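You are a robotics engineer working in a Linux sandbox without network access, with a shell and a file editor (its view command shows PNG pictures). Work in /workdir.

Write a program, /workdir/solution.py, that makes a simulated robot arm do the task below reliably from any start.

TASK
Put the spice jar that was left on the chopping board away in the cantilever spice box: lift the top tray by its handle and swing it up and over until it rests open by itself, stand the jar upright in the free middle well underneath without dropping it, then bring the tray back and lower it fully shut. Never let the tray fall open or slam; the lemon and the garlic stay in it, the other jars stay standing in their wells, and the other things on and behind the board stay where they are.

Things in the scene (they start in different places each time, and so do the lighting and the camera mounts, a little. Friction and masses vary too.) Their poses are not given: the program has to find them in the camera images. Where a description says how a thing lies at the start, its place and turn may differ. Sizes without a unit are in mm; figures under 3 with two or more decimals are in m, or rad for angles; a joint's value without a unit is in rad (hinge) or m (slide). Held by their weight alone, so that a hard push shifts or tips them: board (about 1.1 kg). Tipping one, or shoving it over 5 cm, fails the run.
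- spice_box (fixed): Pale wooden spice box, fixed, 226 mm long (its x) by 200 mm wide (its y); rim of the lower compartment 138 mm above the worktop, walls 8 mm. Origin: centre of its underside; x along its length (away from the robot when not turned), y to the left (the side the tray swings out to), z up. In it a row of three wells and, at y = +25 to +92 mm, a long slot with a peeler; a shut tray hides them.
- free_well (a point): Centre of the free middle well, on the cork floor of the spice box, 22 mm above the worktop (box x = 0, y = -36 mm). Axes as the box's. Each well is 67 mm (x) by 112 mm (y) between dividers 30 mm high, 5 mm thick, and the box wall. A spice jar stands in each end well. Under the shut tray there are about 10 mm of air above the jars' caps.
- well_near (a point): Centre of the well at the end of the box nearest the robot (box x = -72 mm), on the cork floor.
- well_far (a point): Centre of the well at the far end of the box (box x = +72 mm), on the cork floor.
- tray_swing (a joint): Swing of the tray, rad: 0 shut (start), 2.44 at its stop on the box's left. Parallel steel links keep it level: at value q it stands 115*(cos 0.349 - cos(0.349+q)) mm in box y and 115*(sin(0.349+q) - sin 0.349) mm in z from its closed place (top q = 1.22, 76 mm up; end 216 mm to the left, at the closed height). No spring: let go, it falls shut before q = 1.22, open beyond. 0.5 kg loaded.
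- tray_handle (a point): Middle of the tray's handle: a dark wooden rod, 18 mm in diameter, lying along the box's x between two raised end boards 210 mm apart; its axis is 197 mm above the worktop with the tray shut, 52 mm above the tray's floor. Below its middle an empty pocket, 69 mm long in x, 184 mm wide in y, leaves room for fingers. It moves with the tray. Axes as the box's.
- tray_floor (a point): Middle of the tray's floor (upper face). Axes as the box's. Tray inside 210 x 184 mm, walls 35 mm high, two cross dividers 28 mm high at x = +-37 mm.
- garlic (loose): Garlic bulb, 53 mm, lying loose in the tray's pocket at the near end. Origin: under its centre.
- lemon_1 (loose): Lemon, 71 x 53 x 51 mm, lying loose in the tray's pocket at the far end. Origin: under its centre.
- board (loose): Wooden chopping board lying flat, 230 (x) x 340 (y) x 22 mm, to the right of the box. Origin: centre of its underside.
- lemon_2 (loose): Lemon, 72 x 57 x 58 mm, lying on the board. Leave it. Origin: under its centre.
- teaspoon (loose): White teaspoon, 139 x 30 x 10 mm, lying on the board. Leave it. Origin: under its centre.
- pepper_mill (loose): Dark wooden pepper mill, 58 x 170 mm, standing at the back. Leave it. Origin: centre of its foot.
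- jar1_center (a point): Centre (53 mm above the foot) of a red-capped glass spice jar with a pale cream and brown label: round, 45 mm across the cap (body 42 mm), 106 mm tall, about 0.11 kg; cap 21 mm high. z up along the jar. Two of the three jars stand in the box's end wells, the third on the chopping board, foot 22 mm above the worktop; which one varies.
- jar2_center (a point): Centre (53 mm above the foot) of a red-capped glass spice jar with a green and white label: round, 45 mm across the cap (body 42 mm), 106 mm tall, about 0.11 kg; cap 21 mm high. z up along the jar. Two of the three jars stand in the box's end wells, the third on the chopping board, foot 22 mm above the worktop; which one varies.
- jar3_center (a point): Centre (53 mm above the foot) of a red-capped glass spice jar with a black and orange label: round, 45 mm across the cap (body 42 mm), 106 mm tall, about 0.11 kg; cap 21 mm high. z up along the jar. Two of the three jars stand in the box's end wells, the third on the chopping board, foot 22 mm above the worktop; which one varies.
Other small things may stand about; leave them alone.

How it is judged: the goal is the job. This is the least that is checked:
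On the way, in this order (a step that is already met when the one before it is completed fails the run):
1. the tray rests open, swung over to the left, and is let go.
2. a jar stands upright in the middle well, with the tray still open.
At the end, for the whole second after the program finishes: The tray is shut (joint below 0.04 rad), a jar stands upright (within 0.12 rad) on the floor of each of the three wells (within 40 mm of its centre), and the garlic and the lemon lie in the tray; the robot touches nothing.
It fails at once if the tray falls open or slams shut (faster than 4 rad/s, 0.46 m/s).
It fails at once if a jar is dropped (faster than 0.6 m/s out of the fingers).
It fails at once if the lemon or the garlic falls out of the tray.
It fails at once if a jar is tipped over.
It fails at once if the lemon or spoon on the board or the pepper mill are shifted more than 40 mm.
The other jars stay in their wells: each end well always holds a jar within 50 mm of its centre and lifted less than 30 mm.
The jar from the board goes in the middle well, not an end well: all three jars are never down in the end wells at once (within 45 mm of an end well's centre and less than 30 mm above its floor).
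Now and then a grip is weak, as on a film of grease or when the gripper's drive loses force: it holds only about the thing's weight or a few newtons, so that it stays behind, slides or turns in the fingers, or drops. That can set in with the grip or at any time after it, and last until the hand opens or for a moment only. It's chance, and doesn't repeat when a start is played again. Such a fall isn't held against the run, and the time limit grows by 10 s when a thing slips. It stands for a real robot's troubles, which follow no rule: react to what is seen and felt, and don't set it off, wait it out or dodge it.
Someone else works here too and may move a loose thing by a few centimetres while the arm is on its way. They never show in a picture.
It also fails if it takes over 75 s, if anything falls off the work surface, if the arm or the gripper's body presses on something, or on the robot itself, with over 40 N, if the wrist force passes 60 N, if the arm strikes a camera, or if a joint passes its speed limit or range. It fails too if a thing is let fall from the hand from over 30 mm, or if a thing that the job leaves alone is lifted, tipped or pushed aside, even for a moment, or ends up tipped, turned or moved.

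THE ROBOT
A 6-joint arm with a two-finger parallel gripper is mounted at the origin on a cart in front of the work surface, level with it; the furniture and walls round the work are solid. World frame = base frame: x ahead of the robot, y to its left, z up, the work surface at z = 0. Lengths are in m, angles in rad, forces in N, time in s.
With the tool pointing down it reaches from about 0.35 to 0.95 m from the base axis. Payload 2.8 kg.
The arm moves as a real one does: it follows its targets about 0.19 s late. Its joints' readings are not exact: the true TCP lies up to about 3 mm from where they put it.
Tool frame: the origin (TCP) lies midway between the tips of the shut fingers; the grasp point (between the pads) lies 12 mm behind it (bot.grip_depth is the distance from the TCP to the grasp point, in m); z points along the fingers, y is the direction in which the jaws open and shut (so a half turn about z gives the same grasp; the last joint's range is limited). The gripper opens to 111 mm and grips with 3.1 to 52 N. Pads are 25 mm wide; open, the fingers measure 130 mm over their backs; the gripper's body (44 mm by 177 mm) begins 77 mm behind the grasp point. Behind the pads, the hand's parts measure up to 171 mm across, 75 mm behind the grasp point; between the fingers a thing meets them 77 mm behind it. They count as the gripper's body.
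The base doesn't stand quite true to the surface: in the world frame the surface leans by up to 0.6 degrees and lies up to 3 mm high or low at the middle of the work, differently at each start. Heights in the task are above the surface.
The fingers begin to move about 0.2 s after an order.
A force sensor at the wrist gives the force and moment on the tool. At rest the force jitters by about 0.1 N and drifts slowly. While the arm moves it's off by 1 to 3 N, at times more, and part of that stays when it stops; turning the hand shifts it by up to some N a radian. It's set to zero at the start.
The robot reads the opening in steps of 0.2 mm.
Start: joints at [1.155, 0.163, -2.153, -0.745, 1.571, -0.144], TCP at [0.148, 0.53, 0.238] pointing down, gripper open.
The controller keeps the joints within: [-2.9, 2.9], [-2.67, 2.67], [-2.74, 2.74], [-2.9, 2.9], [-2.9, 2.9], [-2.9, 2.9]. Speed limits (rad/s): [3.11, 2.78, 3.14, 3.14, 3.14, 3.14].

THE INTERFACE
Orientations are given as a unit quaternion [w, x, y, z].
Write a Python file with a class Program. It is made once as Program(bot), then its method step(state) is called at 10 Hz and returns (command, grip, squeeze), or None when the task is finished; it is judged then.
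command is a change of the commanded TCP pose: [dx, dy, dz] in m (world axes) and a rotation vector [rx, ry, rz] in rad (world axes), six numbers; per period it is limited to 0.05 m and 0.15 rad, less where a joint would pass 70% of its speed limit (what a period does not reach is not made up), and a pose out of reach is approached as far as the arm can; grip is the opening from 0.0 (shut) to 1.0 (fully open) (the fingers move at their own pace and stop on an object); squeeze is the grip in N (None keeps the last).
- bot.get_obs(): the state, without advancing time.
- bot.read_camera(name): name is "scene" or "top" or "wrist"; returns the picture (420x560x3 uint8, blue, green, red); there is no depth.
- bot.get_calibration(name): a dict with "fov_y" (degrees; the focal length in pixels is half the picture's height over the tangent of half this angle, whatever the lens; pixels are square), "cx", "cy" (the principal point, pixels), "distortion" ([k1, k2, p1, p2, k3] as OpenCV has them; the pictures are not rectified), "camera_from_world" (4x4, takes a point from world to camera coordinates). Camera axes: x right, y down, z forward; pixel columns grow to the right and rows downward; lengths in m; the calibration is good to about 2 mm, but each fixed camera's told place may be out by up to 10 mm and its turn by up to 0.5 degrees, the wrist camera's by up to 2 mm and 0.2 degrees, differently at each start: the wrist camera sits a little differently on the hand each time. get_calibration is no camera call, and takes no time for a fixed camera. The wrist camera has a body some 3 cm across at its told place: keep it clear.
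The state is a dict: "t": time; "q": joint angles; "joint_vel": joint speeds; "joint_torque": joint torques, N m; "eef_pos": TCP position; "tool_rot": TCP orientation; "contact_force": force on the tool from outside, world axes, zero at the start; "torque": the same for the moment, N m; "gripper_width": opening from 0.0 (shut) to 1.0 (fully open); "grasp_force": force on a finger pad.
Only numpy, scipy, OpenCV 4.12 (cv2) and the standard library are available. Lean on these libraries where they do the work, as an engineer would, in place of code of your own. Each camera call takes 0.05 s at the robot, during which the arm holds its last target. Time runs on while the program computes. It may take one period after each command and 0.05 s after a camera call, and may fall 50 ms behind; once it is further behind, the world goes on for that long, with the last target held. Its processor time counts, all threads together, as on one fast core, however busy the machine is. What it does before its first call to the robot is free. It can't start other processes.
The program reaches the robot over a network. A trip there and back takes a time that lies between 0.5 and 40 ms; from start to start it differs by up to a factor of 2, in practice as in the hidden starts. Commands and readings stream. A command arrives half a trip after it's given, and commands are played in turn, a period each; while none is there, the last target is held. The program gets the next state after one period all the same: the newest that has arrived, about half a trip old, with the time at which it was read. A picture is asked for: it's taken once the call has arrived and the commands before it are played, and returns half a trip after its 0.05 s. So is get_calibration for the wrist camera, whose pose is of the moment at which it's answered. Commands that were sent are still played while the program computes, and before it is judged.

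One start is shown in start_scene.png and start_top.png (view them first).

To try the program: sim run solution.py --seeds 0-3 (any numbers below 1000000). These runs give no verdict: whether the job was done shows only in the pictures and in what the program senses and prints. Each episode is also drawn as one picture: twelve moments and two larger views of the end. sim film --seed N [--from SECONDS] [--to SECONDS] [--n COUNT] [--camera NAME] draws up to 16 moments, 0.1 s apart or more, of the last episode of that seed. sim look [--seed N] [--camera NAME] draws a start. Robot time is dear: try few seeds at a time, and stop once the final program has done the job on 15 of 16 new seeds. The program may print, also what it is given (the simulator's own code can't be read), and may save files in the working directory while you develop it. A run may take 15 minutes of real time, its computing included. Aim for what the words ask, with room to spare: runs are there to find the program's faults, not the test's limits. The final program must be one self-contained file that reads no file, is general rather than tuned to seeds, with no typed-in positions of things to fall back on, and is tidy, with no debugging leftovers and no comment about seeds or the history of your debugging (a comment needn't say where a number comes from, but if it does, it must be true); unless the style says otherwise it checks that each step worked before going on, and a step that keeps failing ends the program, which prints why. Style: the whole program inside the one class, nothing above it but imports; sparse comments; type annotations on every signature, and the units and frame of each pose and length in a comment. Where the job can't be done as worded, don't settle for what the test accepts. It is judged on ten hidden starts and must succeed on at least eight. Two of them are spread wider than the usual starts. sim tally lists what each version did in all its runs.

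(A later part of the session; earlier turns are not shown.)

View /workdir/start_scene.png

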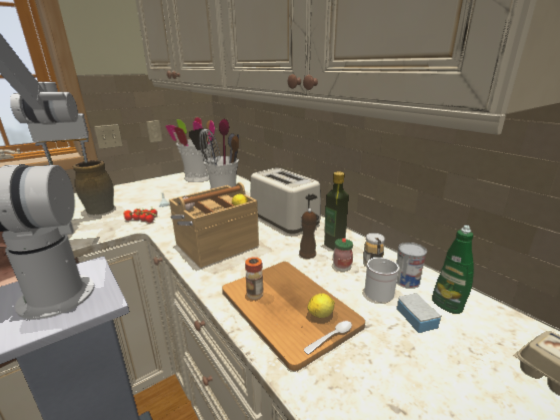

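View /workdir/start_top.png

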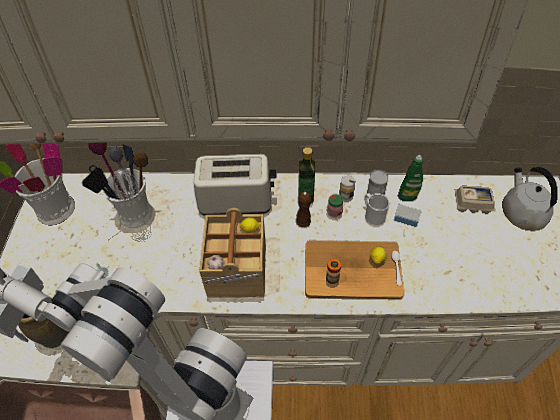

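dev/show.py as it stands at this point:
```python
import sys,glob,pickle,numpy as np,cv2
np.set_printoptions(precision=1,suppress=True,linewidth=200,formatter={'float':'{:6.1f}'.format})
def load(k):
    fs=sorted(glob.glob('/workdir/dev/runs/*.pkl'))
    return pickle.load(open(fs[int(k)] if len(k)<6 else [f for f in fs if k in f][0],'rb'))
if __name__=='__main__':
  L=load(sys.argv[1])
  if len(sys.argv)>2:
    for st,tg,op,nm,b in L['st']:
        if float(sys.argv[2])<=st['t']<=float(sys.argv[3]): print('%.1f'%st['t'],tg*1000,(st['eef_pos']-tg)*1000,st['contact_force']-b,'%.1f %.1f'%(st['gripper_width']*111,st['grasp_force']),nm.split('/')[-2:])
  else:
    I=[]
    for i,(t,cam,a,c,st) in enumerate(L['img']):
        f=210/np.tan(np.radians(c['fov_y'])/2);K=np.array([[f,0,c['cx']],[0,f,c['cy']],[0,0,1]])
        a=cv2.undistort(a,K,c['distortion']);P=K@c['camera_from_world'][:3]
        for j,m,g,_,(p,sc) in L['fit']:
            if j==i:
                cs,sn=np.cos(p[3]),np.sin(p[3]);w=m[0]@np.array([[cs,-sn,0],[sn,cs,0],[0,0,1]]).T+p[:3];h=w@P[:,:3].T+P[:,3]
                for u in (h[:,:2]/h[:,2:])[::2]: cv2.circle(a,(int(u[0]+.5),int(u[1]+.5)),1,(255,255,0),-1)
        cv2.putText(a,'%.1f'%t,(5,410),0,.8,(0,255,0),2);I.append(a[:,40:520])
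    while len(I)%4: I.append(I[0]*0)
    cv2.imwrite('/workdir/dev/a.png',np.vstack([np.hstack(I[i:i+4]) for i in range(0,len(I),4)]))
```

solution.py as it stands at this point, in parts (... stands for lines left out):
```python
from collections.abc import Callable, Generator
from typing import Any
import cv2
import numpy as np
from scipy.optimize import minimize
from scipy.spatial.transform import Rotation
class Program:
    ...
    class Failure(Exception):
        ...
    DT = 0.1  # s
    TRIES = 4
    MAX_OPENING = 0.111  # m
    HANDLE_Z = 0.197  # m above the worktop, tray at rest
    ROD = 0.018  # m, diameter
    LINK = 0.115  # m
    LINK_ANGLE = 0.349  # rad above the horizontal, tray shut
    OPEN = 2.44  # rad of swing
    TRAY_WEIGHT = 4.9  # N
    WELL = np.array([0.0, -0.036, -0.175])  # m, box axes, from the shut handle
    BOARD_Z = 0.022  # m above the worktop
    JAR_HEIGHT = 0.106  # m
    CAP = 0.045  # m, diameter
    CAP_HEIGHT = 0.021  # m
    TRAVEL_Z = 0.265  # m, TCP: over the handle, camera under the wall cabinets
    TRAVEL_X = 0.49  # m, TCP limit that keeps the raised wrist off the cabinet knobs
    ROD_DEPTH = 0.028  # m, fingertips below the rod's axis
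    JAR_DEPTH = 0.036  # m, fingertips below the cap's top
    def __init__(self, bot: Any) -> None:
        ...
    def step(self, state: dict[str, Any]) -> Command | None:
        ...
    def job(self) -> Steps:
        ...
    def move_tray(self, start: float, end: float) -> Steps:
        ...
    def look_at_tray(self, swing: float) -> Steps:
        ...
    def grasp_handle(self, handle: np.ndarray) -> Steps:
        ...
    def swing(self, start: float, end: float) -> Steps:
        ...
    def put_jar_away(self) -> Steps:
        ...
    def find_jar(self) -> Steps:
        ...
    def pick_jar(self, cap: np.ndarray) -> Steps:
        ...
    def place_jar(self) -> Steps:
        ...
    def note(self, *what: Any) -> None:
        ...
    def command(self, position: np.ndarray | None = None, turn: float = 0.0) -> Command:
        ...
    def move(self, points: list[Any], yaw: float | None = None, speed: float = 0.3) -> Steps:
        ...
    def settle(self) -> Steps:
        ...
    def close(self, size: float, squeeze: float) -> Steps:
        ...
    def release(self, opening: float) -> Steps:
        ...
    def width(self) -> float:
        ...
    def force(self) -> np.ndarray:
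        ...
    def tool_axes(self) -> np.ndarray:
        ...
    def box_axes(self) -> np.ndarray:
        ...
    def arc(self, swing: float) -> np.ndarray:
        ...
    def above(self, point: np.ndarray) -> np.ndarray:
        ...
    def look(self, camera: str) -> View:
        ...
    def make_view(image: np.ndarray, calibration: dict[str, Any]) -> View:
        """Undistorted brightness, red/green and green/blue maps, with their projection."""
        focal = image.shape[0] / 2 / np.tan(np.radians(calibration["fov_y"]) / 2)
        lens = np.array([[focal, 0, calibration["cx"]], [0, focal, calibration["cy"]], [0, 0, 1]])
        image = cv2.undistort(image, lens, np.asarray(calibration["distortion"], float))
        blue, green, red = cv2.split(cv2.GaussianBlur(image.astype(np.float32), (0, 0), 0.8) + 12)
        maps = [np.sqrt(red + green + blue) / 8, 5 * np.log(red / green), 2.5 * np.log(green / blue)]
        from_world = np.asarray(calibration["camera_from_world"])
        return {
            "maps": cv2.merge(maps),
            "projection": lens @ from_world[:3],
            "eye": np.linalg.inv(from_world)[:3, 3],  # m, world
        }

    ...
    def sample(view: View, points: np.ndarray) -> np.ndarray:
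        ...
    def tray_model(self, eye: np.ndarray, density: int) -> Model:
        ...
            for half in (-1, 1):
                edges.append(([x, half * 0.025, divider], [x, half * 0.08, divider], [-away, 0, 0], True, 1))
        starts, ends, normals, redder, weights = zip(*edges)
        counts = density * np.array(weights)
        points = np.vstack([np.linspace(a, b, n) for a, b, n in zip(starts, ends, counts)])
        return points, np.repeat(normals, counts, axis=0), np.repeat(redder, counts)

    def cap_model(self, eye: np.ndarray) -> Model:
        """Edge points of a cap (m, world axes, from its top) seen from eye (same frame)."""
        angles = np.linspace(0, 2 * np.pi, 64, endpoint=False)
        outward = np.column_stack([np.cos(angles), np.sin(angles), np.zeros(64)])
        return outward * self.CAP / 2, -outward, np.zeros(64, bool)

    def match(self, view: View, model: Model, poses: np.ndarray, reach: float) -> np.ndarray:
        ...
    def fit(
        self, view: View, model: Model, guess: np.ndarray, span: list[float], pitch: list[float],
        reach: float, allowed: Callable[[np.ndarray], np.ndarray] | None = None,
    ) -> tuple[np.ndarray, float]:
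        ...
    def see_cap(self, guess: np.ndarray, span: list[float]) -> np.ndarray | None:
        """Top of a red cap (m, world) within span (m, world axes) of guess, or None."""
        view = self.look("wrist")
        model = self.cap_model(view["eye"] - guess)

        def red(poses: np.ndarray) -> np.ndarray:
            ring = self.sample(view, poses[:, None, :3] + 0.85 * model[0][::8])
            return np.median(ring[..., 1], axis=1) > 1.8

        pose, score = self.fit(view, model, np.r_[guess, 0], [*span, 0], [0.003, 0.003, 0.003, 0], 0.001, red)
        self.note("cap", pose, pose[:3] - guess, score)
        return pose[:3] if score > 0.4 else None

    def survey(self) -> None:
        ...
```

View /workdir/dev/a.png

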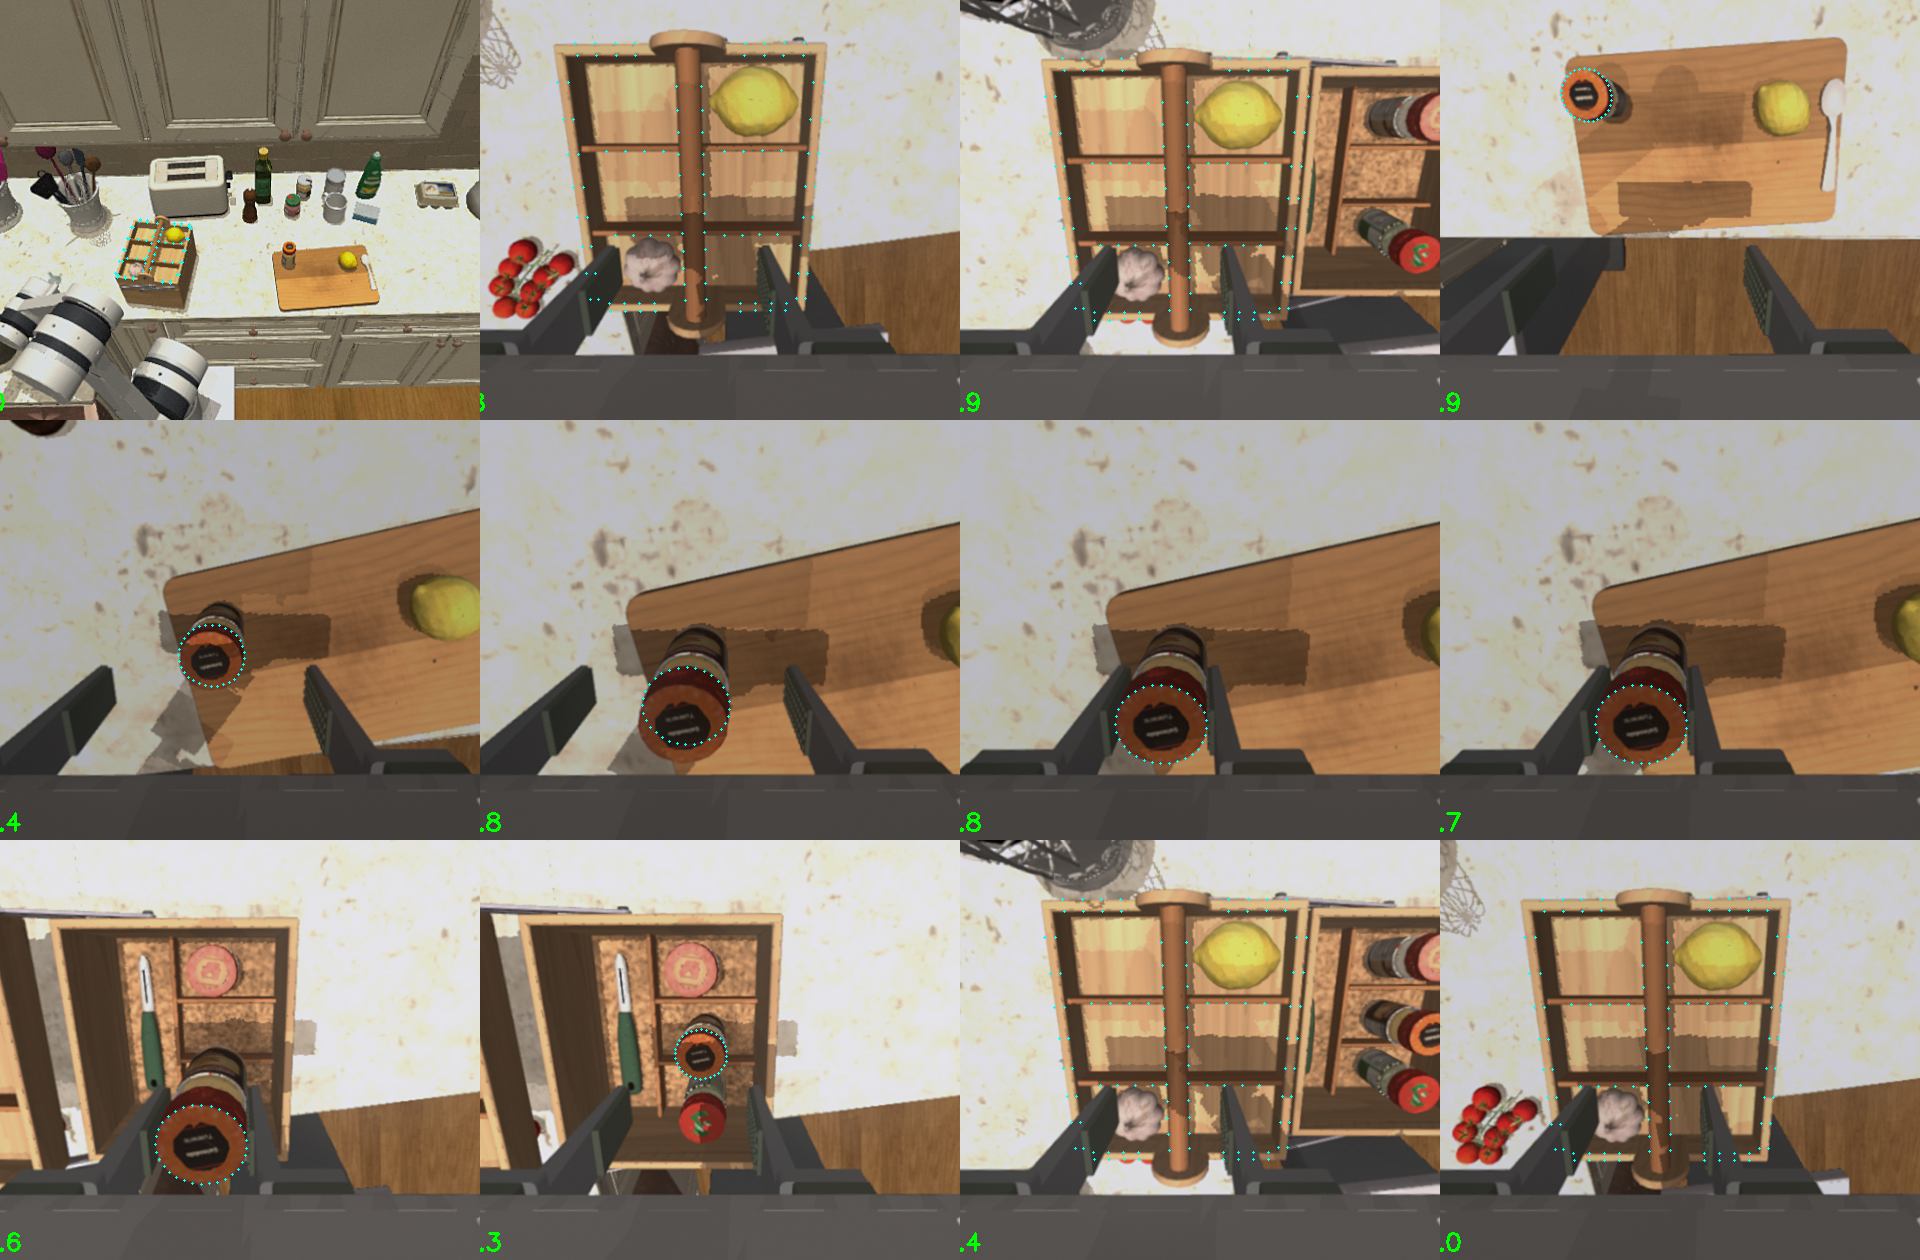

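```bash
cd /workdir; python3 dev/show.py -1 17.6 20.2;  python3 dev/show.py -1 23.5 26.2; python3 dev/show.py -1 31 36.5
```

View /workdir/pics/film_7_4.png

```text
17.7 [ 507.3 -349.5   92.8] [   0.4    0.2    1.4] [   0.3    0.4   -0.0] 111.0 0.0 ['pick_jar', 'settle']
17.8 [ 507.3 -349.5   92.8] [   0.5    0.2    1.5] [   0.1    0.3    0.0] 111.0 0.0 ['pick_jar', 'settle']
17.9 [ 507.3 -349.5   92.8] [   0.5    0.1    1.6] [  -0.1    0.0    0.2] 111.0 0.0 ['pick_jar', 'close']
18.0 [ 507.3 -349.5   92.8] [   0.5    0.1    1.5] [  -0.2   -0.2    0.4] 111.0 0.0 ['pick_jar', 'close']
18.1 [ 507.3 -349.5   92.8] [   0.3    0.3    0.9] [   0.3    0.0    0.2] 103.5 0.0 ['pick_jar', 'close']
18.2 [ 507.3 -349.5   92.8] [   0.3    0.4    0.5] [   0.1   -0.4    0.1] 91.7 0.0 ['pick_jar', 'close']
18.3 [ 507.3 -349.5   92.8] [   0.3    0.4    0.5] [  -0.2   -0.2    0.2] 79.4 0.0 ['pick_jar', 'close']
18.4 [ 507.3 -349.5   92.8] [   0.3    0.3    0.5] [   0.0   -0.2   -0.0] 67.2 0.0 ['pick_jar', 'close']
18.5 [ 507.3 -349.5   92.8] [   0.3    0.3    0.5] [  -0.2   -0.6   -0.1] 54.8 0.0 ['pick_jar', 'close']
18.6 [ 507.3 -349.5   92.8] [   0.3    0.4    0.5] [  -0.0    0.0    1.0] 43.8 20.0 ['pick_jar', 'close']
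18.7 [ 507.3 -349.5   92.8] [   0.2    0.3    0.5] [   0.0   -0.2    1.2] 43.8 20.0 ['pick_jar', 'close']
18.8 [ 507.3 -349.5   92.8] [   0.3    0.3    0.5] [   0.0   -0.2    1.1] 43.8 20.0 ['pick_jar', 'close']
19.0 [ 507.3 -349.5   94.0] [   0.3    0.4   -0.7] [  -0.4   -0.2    1.1] 43.8 20.0 ['pick_jar', 'move']
19.1 [ 507.3 -349.5   97.8] [   0.3    0.4   -4.5] [  -0.3    0.1    1.3] 43.8 20.0 ['pick_jar', 'move']
19.2 [ 507.3 -349.5  102.8] [   0.2    0.4   -9.4] [   0.1   -0.3   -1.6] 43.8 20.0 ['pick_jar', 'move']
19.3 [ 507.3 -349.5  106.5] [  -0.9    1.4  -11.3] [  -0.5   -0.1   -2.6] 43.8 20.0 ['pick_jar', 'move']
19.4 [ 507.3 -349.5  107.8] [  -0.9    1.4   -6.7] [  -0.7   -0.0   -1.0] 43.8 20.0 ['pick_jar', 'move']
19.5 [ 507.3 -349.5  107.8] [  -0.7    1.2   -1.8] [  -0.4   -0.3   -1.7] 43.8 20.0 ['pick_jar', 'settle']
19.6 [ 507.3 -349.5  107.8] [  -0.9    1.4   -0.4] [  -0.5    0.1   -1.2] 43.8 20.0 ['pick_jar', 'settle']
19.7 [ 507.3 -349.5  107.8] [  -1.2    1.6   -0.8] [  -0.1   -0.1   -1.5] 43.8 20.0 ['pick_jar', 'settle']
19.8 [ 506.7 -349.5  111.8] [  -0.9    1.9   -5.1] [  -0.5   -0.1   -1.2] 43.8 20.0 ['place_jar', 'move']
19.9 [ 505.1 -349.5  123.9] [   0.6    2.1  -16.0] [   0.0    0.0   -2.1] 43.8 20.0 ['place_jar', 'move']
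20.0 [ 502.4 -349.5  144.0] [   2.8    2.4  -29.5] [   1.0   -0.5   -3.0] 43.8 20.0 ['place_jar', 'move']
20.1 [ 499.1 -349.5  168.2] [   5.3    3.2  -39.2] [  -0.2   -0.0   -2.5] 43.8 20.0 ['place_jar', 'move']
23.6 [ 463.1   56.8  132.4] [   0.7    0.3   25.4] [  -0.2   -0.2   -2.3] 43.8 20.0 ['place_jar', 'move']
23.7 [ 463.1   56.8  118.6] [   0.7    0.3   25.5] [  -0.3   -0.4    0.2] 43.8 20.0 ['place_jar', 'move']
23.8 [ 463.1   56.8  107.1] [   0.6    0.3   23.2] [   0.4   -0.9   -1.3] 43.8 20.0 ['place_jar', 'move']
23.9 [ 463.1   56.8  100.2] [   0.2    0.4   16.8] [   0.5   -0.4   -0.6] 43.8 20.0 ['place_jar', 'move']
24.0 [ 463.1   56.8   97.9] [  -0.6    0.4    8.3] [  -0.6   -0.7   -2.3] 43.8 20.0 ['place_jar', 'move']
24.1 [ 463.1   56.8   97.9] [  -1.1    0.4    1.9] [   0.3   -0.3   -1.2] 43.8 20.0 ['place_jar', 'settle']
24.2 [ 463.1   56.8   97.9] [  -0.5    0.4    0.5] [   0.2    0.0   -1.8] 43.8 20.0 ['place_jar', 'settle']
24.3 [ 463.1   56.8   97.9] [   0.4    0.4    1.3] [  -0.5   -0.3   -1.3] 43.8 20.0 ['place_jar', 'settle']
24.4 [ 463.1   56.8   97.9] [   0.6    0.3    1.6] [  -0.6    0.1   -1.4] 43.8 20.0 ['place_jar', 'settle']
24.5 [ 463.1   56.8   96.9] [   0.7    0.3    2.7] [   0.3   -0.2   -0.3] 43.8 20.0 ['put_jar_away', 'place_jar']
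24.6 [ 463.1   56.8   95.9] [   0.7    0.3    3.3] [  -0.1    0.3   -0.3] 43.8 20.0 ['put_jar_away', 'place_jar']
24.7 [ 463.1   56.8   94.9] [   0.5    0.3    2.9] [   0.5    0.4   -0.5] 43.8 20.0 ['put_jar_away', 'place_jar']
24.8 [ 463.1   56.8   93.9] [   0.2    0.4    2.4] [   0.5   -0.4    0.0] 43.8 20.0 ['put_jar_away', 'place_jar']
24.9 [ 463.1   56.8   92.9] [   0.1    0.4    2.3] [   0.1   -0.7   -0.3] 43.8 20.0 ['put_jar_away', 'place_jar']
25.0 [ 463.1   56.8   91.9] [   0.2    0.4    2.3] [   0.1   -0.8   -0.0] 43.8 20.0 ['put_jar_away', 'place_jar']
25.1 [ 463.1   56.8   90.9] [   0.2    0.4    2.4] [   0.1   -0.4   -0.2] 43.8 20.0 ['put_jar_away', 'place_jar']
25.2 [ 463.1   56.8   89.9] [   1.0    0.3    3.2] [  -4.0   -0.5   14.9] 43.8 20.0 ['put_jar_away', 'place_jar']
25.3 [ 463.1   56.8   89.9] [   1.9    0.2    3.2] [  -6.5   -1.4   24.1] 43.8 20.0 ['place_jar', 'release']
25.4 [ 463.1   56.8   89.9] [   2.4    0.1    3.2] [  -7.4   -1.9   28.4] 43.8 20.0 ['place_jar', 'release']
25.5 [ 463.1   56.8   89.9] [   1.6    0.2    2.1] [  -0.3   -0.4    0.7] 51.5 0.0 ['place_jar', 'release']
25.6 [ 463.1   56.8   89.9] [   1.2    0.2    1.5] [   0.3   -0.3    1.4] 63.0 0.0 ['place_jar', 'release']
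25.7 [ 463.1   56.8   93.1] [   1.2    0.2   -1.8] [   0.3   -0.3    1.4] 67.4 0.0 ['place_jar', 'move']
25.8 [ 463.1   56.8  102.8] [  -0.6    0.3  -12.9] [  -0.2   -0.6    1.1] 67.9 0.0 ['place_jar', 'move']
25.9 [ 463.1   56.8  118.8] [  -3.7    0.4  -26.9] [   0.6   -1.0    0.6] 68.1 0.0 ['place_jar', 'move']
26.0 [ 463.1   56.8  138.1] [  -6.3    0.6  -36.5] [  -0.3    0.1    1.6] 68.1 0.0 ['place_jar', 'move']
26.1 [ 463.1   56.8  157.4] [  -6.0    0.6  -39.6] [  -0.0   -1.0    0.6] 68.1 0.0 ['place_jar', 'move']
26.2 [ 463.1   56.8  176.7] [  -4.7    0.5  -39.6] [   0.3   -0.4    1.6] 68.1 0.0 ['place_jar', 'move']
31.1 [ 500.2  306.5  167.2] [   0.3    0.8    1.5] [   0.3   -0.4    1.1] 59.9 0.0 ['grasp_handle', 'settle']
31.1 [ 500.2  306.5  167.2] [   0.4    0.6    1.4] [  -0.1    0.2    0.2] 59.9 0.0 ['grasp_handle', 'close']
31.2 [ 500.2  306.5  167.2] [   0.4    0.5    1.4] [   0.0   -0.1    0.1] 59.9 0.0 ['grasp_handle', 'close']
31.4 [ 500.2  306.5  167.2] [   0.3    0.6    1.2] [  -0.0   -0.0    0.2] 52.4 0.0 ['grasp_handle', 'close']
31.4 [ 500.2  306.5  167.2] [   0.2    0.5    0.7] [  -0.5    0.3   -0.0] 40.7 0.0 ['grasp_handle', 'close']
31.6 [ 500.2  306.5  167.2] [   0.1    0.5    0.4] [  -0.3   -0.2    0.1] 28.5 0.0 ['grasp_handle', 'close']
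31.6 [ 500.2  306.5  167.2] [   0.3   -1.0   -0.1] [ -10.7  -25.1    9.4] 16.8 25.4 ['grasp_handle', 'close']
31.8 [ 500.2  306.5  167.2] [   0.3   -1.2   -0.1] [  -8.9  -11.3   14.2] 16.8 25.0 ['grasp_handle', 'close']
31.9 [ 500.2  306.5  167.2] [   0.3   -1.2   -0.1] [  -8.9  -11.2   14.4] 16.8 25.0 ['grasp_handle', 'close']
31.9 [ 499.9  306.0  168.5] [   0.6   -0.7   -1.4] [  -8.9  -11.3   14.5] 16.8 25.0 ['move_tray', 'swing']
32.0 [ 499.6  304.9  171.0] [   1.0    0.4   -3.9] [  -8.9  -11.4   14.3] 16.8 25.0 ['move_tray', 'swing']
32.1 [ 499.1  303.2  174.7] [   1.5    2.0   -7.5] [  -9.6   -8.6   10.2] 16.8 25.0 ['move_tray', 'swing']
32.2 [ 498.5  300.8  179.7] [   1.3    4.2  -11.4] [   4.6    3.3   -5.1] 16.8 25.0 ['move_tray', 'swing']
32.4 [ 498.1  297.5  185.8] [   1.4    5.7  -13.0] [   7.7    2.6   -4.3] 16.8 25.0 ['move_tray', 'swing']
32.5 [ 497.7  293.2  192.8] [   1.6    7.4  -13.9] [   4.1    1.9   -6.5] 16.8 25.0 ['move_tray', 'swing']
32.5 [ 496.9  287.4  200.5] [   2.0    9.7  -15.1] [   3.2    2.9   -4.4] 16.8 25.0 ['move_tray', 'swing']
32.6 [ 495.9  280.6  208.2] [   2.3   11.6  -14.9] [   4.3    1.8   -4.4] 16.8 25.0 ['move_tray', 'swing']
32.8 [ 494.8  273.1  215.2] [   2.6   13.2  -13.8] [   5.2    2.2   -3.4] 16.8 25.0 ['move_tray', 'swing']
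32.9 [ 493.7  265.0  221.6] [   2.7   14.4  -12.5] [   3.3    1.6   -4.4] 16.8 25.0 ['move_tray', 'swing']
33.0 [ 492.5  256.4  227.1] [   2.9   15.4  -10.8] [   3.4   -0.1   -5.2] 16.8 25.0 ['move_tray', 'swing']
33.0 [ 491.2  247.3  231.9] [   3.1   16.2   -9.2] [   4.7    0.7   -3.9] 16.8 25.0 ['move_tray', 'swing']
33.1 [ 489.9  237.8  235.8] [   3.1   17.0   -7.5] [   5.1    1.3   -4.0] 16.8 25.0 ['move_tray', 'swing']
33.2 [ 488.5  228.0  238.8] [   3.2   17.6   -5.8] [   5.8    0.5   -2.4] 16.8 25.0 ['move_tray', 'swing']
33.4 [ 487.2  217.9  241.0] [   3.2   18.1   -4.1] [   5.2    1.4   -1.7] 16.8 25.0 ['move_tray', 'swing']
33.5 [ 485.8  207.8  242.2] [   3.2   18.3   -2.3] [   4.3    0.2   -0.8] 16.8 25.0 ['move_tray', 'swing']
33.5 [ 484.3  197.6  242.6] [   3.1   18.5   -0.6] [   3.2    2.1   -0.6] 16.8 25.0 ['move_tray', 'swing']
33.6 [ 482.8  187.4  242.1] [   3.2   18.6    1.1] [   2.6    1.5    2.1] 16.8 25.0 ['move_tray', 'swing']
33.8 [ 481.4  177.3  240.7] [   3.1   18.4    2.5] [   3.7    1.5    6.6] 16.8 25.0 ['move_tray', 'swing']
33.9 [ 479.9  167.3  238.6] [   2.8   17.9    3.8] [   8.0   -0.2    9.7] 16.8 25.0 ['move_tray', 'swing']
34.0 [ 478.7  157.5  235.7] [   2.4   17.2    5.1] [   8.1   -3.4    6.9] 16.8 25.0 ['move_tray', 'swing']
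34.0 [ 477.6  148.1  231.8] [   2.0   16.6    6.3] [   8.9   -3.0    3.9] 16.8 25.0 ['move_tray', 'swing']
34.1 [ 476.5  139.0  227.0] [   1.5   15.9    7.7] [   8.3   -4.1    1.7] 16.8 25.0 ['move_tray', 'swing']
34.2 [ 475.5  130.5  221.3] [   1.0   15.1    9.1] [  11.0   -1.3   -2.8] 16.8 25.0 ['move_tray', 'swing']
34.4 [ 474.7  122.6  214.7] [   0.0   14.5   11.5] [  29.7    9.9  -29.4] 16.8 25.0 ['move_tray', 'swing']
34.5 [ 474.7  115.7  206.6] [  -1.2   14.4   14.8] [  32.9   15.5  -33.7] 16.8 25.0 ['move_tray', 'swing']
34.5 [ 475.0  110.1  198.1] [  -1.9   12.5   16.6] [  11.4    4.9  -11.2] 16.8 25.0 ['move_tray', 'swing']
34.6 [ 474.6  105.4  190.9] [  -2.2    9.4   15.5] [  -8.8   -6.7    3.5] 16.8 25.0 ['move_tray', 'swing']
34.8 [ 473.8  101.3  185.0] [  -2.4    6.4   12.9] [ -18.1  -13.9    7.4] 16.8 25.0 ['move_tray', 'swing']
34.9 [ 472.8   98.0  180.1] [  -2.2    4.6   10.4] [ -16.6  -14.3    5.0] 16.8 25.0 ['move_tray', 'swing']
35.0 [ 471.9   95.5  176.2] [  -2.2    3.5    8.5] [  -9.3   -6.8   -0.2] 16.8 25.0 ['move_tray', 'swing']
35.0 [ 471.4   93.9  173.3] [  -2.2    2.6    7.0] [  -3.4   -1.5   -3.9] 16.8 25.0 ['move_tray', 'swing']
35.1 [ 471.2   93.2  171.5] [  -2.1    1.7    5.4] [  -8.1   -0.2   -3.6] 16.8 25.0 ['move_tray', 'swing']
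35.2 [ 470.9   92.8  170.4] [  -2.2    0.7    3.2] [  -5.1   -2.7   -3.5] 16.8 25.0 ['move_tray', 'swing']
35.4 [ 470.8   92.4  169.4] [  -2.1    0.4    2.4] [  -4.6   -1.2   -5.3] 16.8 25.0 ['move_tray', 'swing']
35.5 [ 470.6   92.0  168.3] [  -2.0    0.4    2.4] [  -6.3   -1.7   -3.8] 16.8 25.0 ['move_tray', 'swing']
35.5 [ 470.4   91.6  167.2] [  -1.9    0.3    2.4] [  -5.7   -1.0   -4.1] 16.8 25.0 ['move_tray', 'swing']
35.6 [ 470.2   91.2  166.2] [  -1.7    0.3    2.5] [  -4.7   -0.6   -4.4] 16.8 25.0 ['move_tray', 'swing']
35.8 [ 470.0   90.9  165.1] [  -1.3    0.6    3.0] [ -16.6    0.3   10.7] 16.8 25.0 ['move_tray', 'swing']
35.9 [ 470.0   90.9  165.1] [  -0.9    0.6    2.7] [ -25.5    0.4   23.2] 16.8 25.0 ['move_tray', 'release']
36.0 [ 470.0   90.9  165.1] [  -0.8    0.6    2.5] [ -31.0    0.5   29.8] 16.8 25.0 ['move_tray', 'release']
36.0 [ 470.0   90.9  165.1] [  -0.7    0.2    2.1] [  -0.0    0.3    0.3] 24.3 0.0 ['move_tray', 'release']
36.1 [ 470.0   90.9  165.1] [  -0.5    0.1    1.5] [   0.1    0.4    0.3] 36.0 0.0 ['move_tray', 'release']
36.2 [ 470.0   90.9  165.1] [  -0.5    0.1    0.9] [   0.5    0.2    0.3] 47.1 0.0 ['move_tray', 'release']
36.4 [ 470.0   90.9  168.4] [  -0.5    0.0   -2.8] [   0.1    0.2    0.6] 49.7 0.0 ['move_tray', 'move']
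36.5 [ 470.0   90.9  178.4] [  -0.6    0.1  -12.8] [   0.5    0.4    0.7] 50.0 0.0 ['move_tray', 'move']
```

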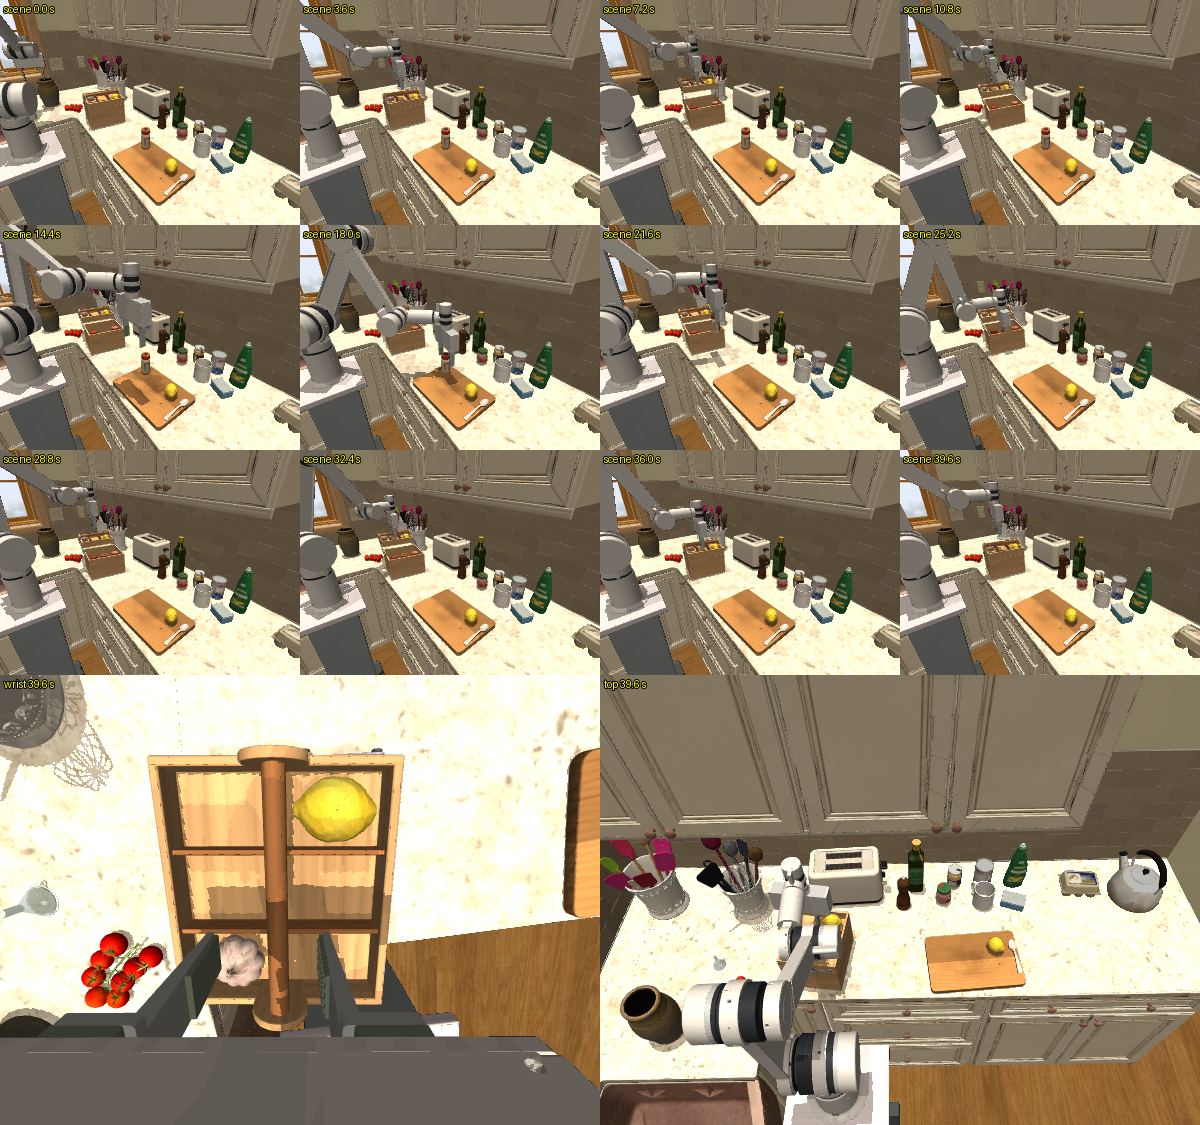

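```bash
cd /workdir; python3 - <<'E'
s=open('solution.py').read()
a=s.index("    def cap_model"); b=s.index("    def match")
s=s[:a]+'''    def jar_model(self, eye: np.ndarray) -> Model:
        """Edge points of an upright jar (m, world axes, from its top) seen from eye (same frame)."""
        facing = np.arctan2(eye[1], eye[0])
        rings = [(self.CAP / 2, 0.0, np.pi, 56), (self.CAP / 2, -self.CAP_HEIGHT, 1.2, 20)]
        if np.hypot(*eye[:2]) > 0.05:
            rings.append((0.021, -self.JAR_HEIGHT, 1.1, 12))
        points, normals = [], []
        for radius, height, half_arc, count in rings:
            angles = facing + half_arc * np.linspace(-1, 1, count, endpoint=False)
            normals.append(np.column_stack([np.cos(angles), np.sin(angles), np.zeros(count)]))
            points.append(radius * normals[-1] + [0, 0, height])
        return np.vstack(points), np.vstack(normals), np.zeros(sum(map(len, points)), bool)

'''+s[b:]
s=s.replace("self.cap_model(","self.jar_model(").replace("model[0][::8]","model[0][:56:7]")
open('solution.py','w').write(s)
E
cat > dev/t2.py <<'E'
import sys; sys.path.insert(0,'/workdir')
from show import *; from solution import Program
np.set_printoptions(formatter=None,precision=4)
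p=Program.__new__(Program); I=[]
def go(a,c,g,span,fz):
    v=p.make_view(a,c); m=p.jar_model(v['eye']-g)
    red=lambda ps: np.median(p.sample(v,ps[:,None,:3]+.85*m[0][:56:7])[...,1],axis=1)>1.8
    q,sc=p.fit(v,m,np.r_[g,0],[*span,0],[.003,.003,fz,0],.001,red)
    m=p.jar_model(v['eye']-q[:3]); q,sc=p.fit(v,m,q,[.003,.003,span[2],0],[.0015,.0015,fz,0],.001,red)
    print(q,round(sc,2),np.median(p.sample(v,q[None,None,:3]+.85*m[0][:56:7])[0],axis=0))
    f=210/np.tan(np.radians(c['fov_y'])/2);K=np.array([[f,0,c['cx']],[0,f,c['cy']],[0,0,1]]);a=cv2.undistort(a,K,c['distortion'])
    h=(m[0]+q[:3])@v['projection'][:,:3].T+v['projection'][:,3];u=h[:,:2]/h[:,2:];o=(u.mean(0)-75).astype(int)
    a=cv2.resize(cv2.copyMakeBorder(a,99,99,99,99,0)[o[1]+99:o[1]+249,o[0]+99:o[0]+249],None,fx=3,fy=3,interpolation=cv2.INTER_CUBIC)
    for w in (u-o+.5)*3: cv2.circle(a,(int(w[0]),int(w[1])),1,(255,255,0),-1)
    I.append(a)
L=load('-1')
for j,m,g,(span,*_),r in L['fit']:
    if len(m[0])<130: go(*L['img'][j][2:4],g[:3],[*span[:2],0.009],.003)
for f in sorted(glob.glob('v_*')):
    d=pickle.load(open(f,'rb')); go(*d['w4'][:2],np.array([.45,-.35,.128]),[.13,.18,0.009],.003)
while len(I)%4: I.append(I[0]*0)
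cv2.imwrite('a.png',np.vstack([np.hstack(I[i:i+4]) for i in range(0,len(I),4)]))
E
cd dev; python3 t2.py
```

View /workdir/dev/a.png

```text
Traceback (most recent call last):
  File "/workdir/dev/t2.py", line 18, in <module>
    if len(m[0])<130: go(*L['img'][j][2:4],g[:3],[*span[:2],0.009],.003)
                      ~~^^^^^^^^^^^^^^^^^^^^^^^^^^^^^^^^^^^^^^^^^^^^^^^^
  File "/workdir/dev/t2.py", line 8, in go
    q,sc=p.fit(v,m,np.r_[g,0],[*span,0],[.003,.003,fz,0],.001,red)
         ~~~~~^^^^^^^^^^^^^^^^^^^^^^^^^^^^^^^^^^^^^^^^^^^^^^^^^^^^
  File "/workdir/solution.py", line 357, in fit
    poses = poses[allowed(poses)]
                  ~~~~~~~^^^^^^^
  File "/workdir/dev/t2.py", line 7, in <lambda>
    red=lambda ps: np.median(p.sample(v,ps[:,None,:3]+.85*m[0][:56:7])[...,1],axis=1)>1.8
                             ~~~~~~~~^^^^^^^^^^^^^^^^^^^^^^^^^^^^^^^^^
  File "/workdir/solution.py", line 300, in sample
    return cv2.remap(view["maps"], pixels, None, cv2.INTER_LINEAR, borderMode=cv2.BORDER_REPLICATE)
           ~~~~~~~~~^^^^^^^^^^^^^^^^^^^^^^^^^^^^^^^^^^^^^^^^^^^^^^^^^^^^^^^^^^^^^^^^^^^^^^^^^^^^^^^
cv2.error: OpenCV(4.12.0) /io/opencv/modules/imgproc/src/imgwarp.cpp:1713: error: (-215:Assertion failed) dst.cols < SHRT_MAX && dst.rows < SHRT_MAX && src.cols < SHRT_MAX && src.rows < SHRT_MAX in function 'remap'
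```

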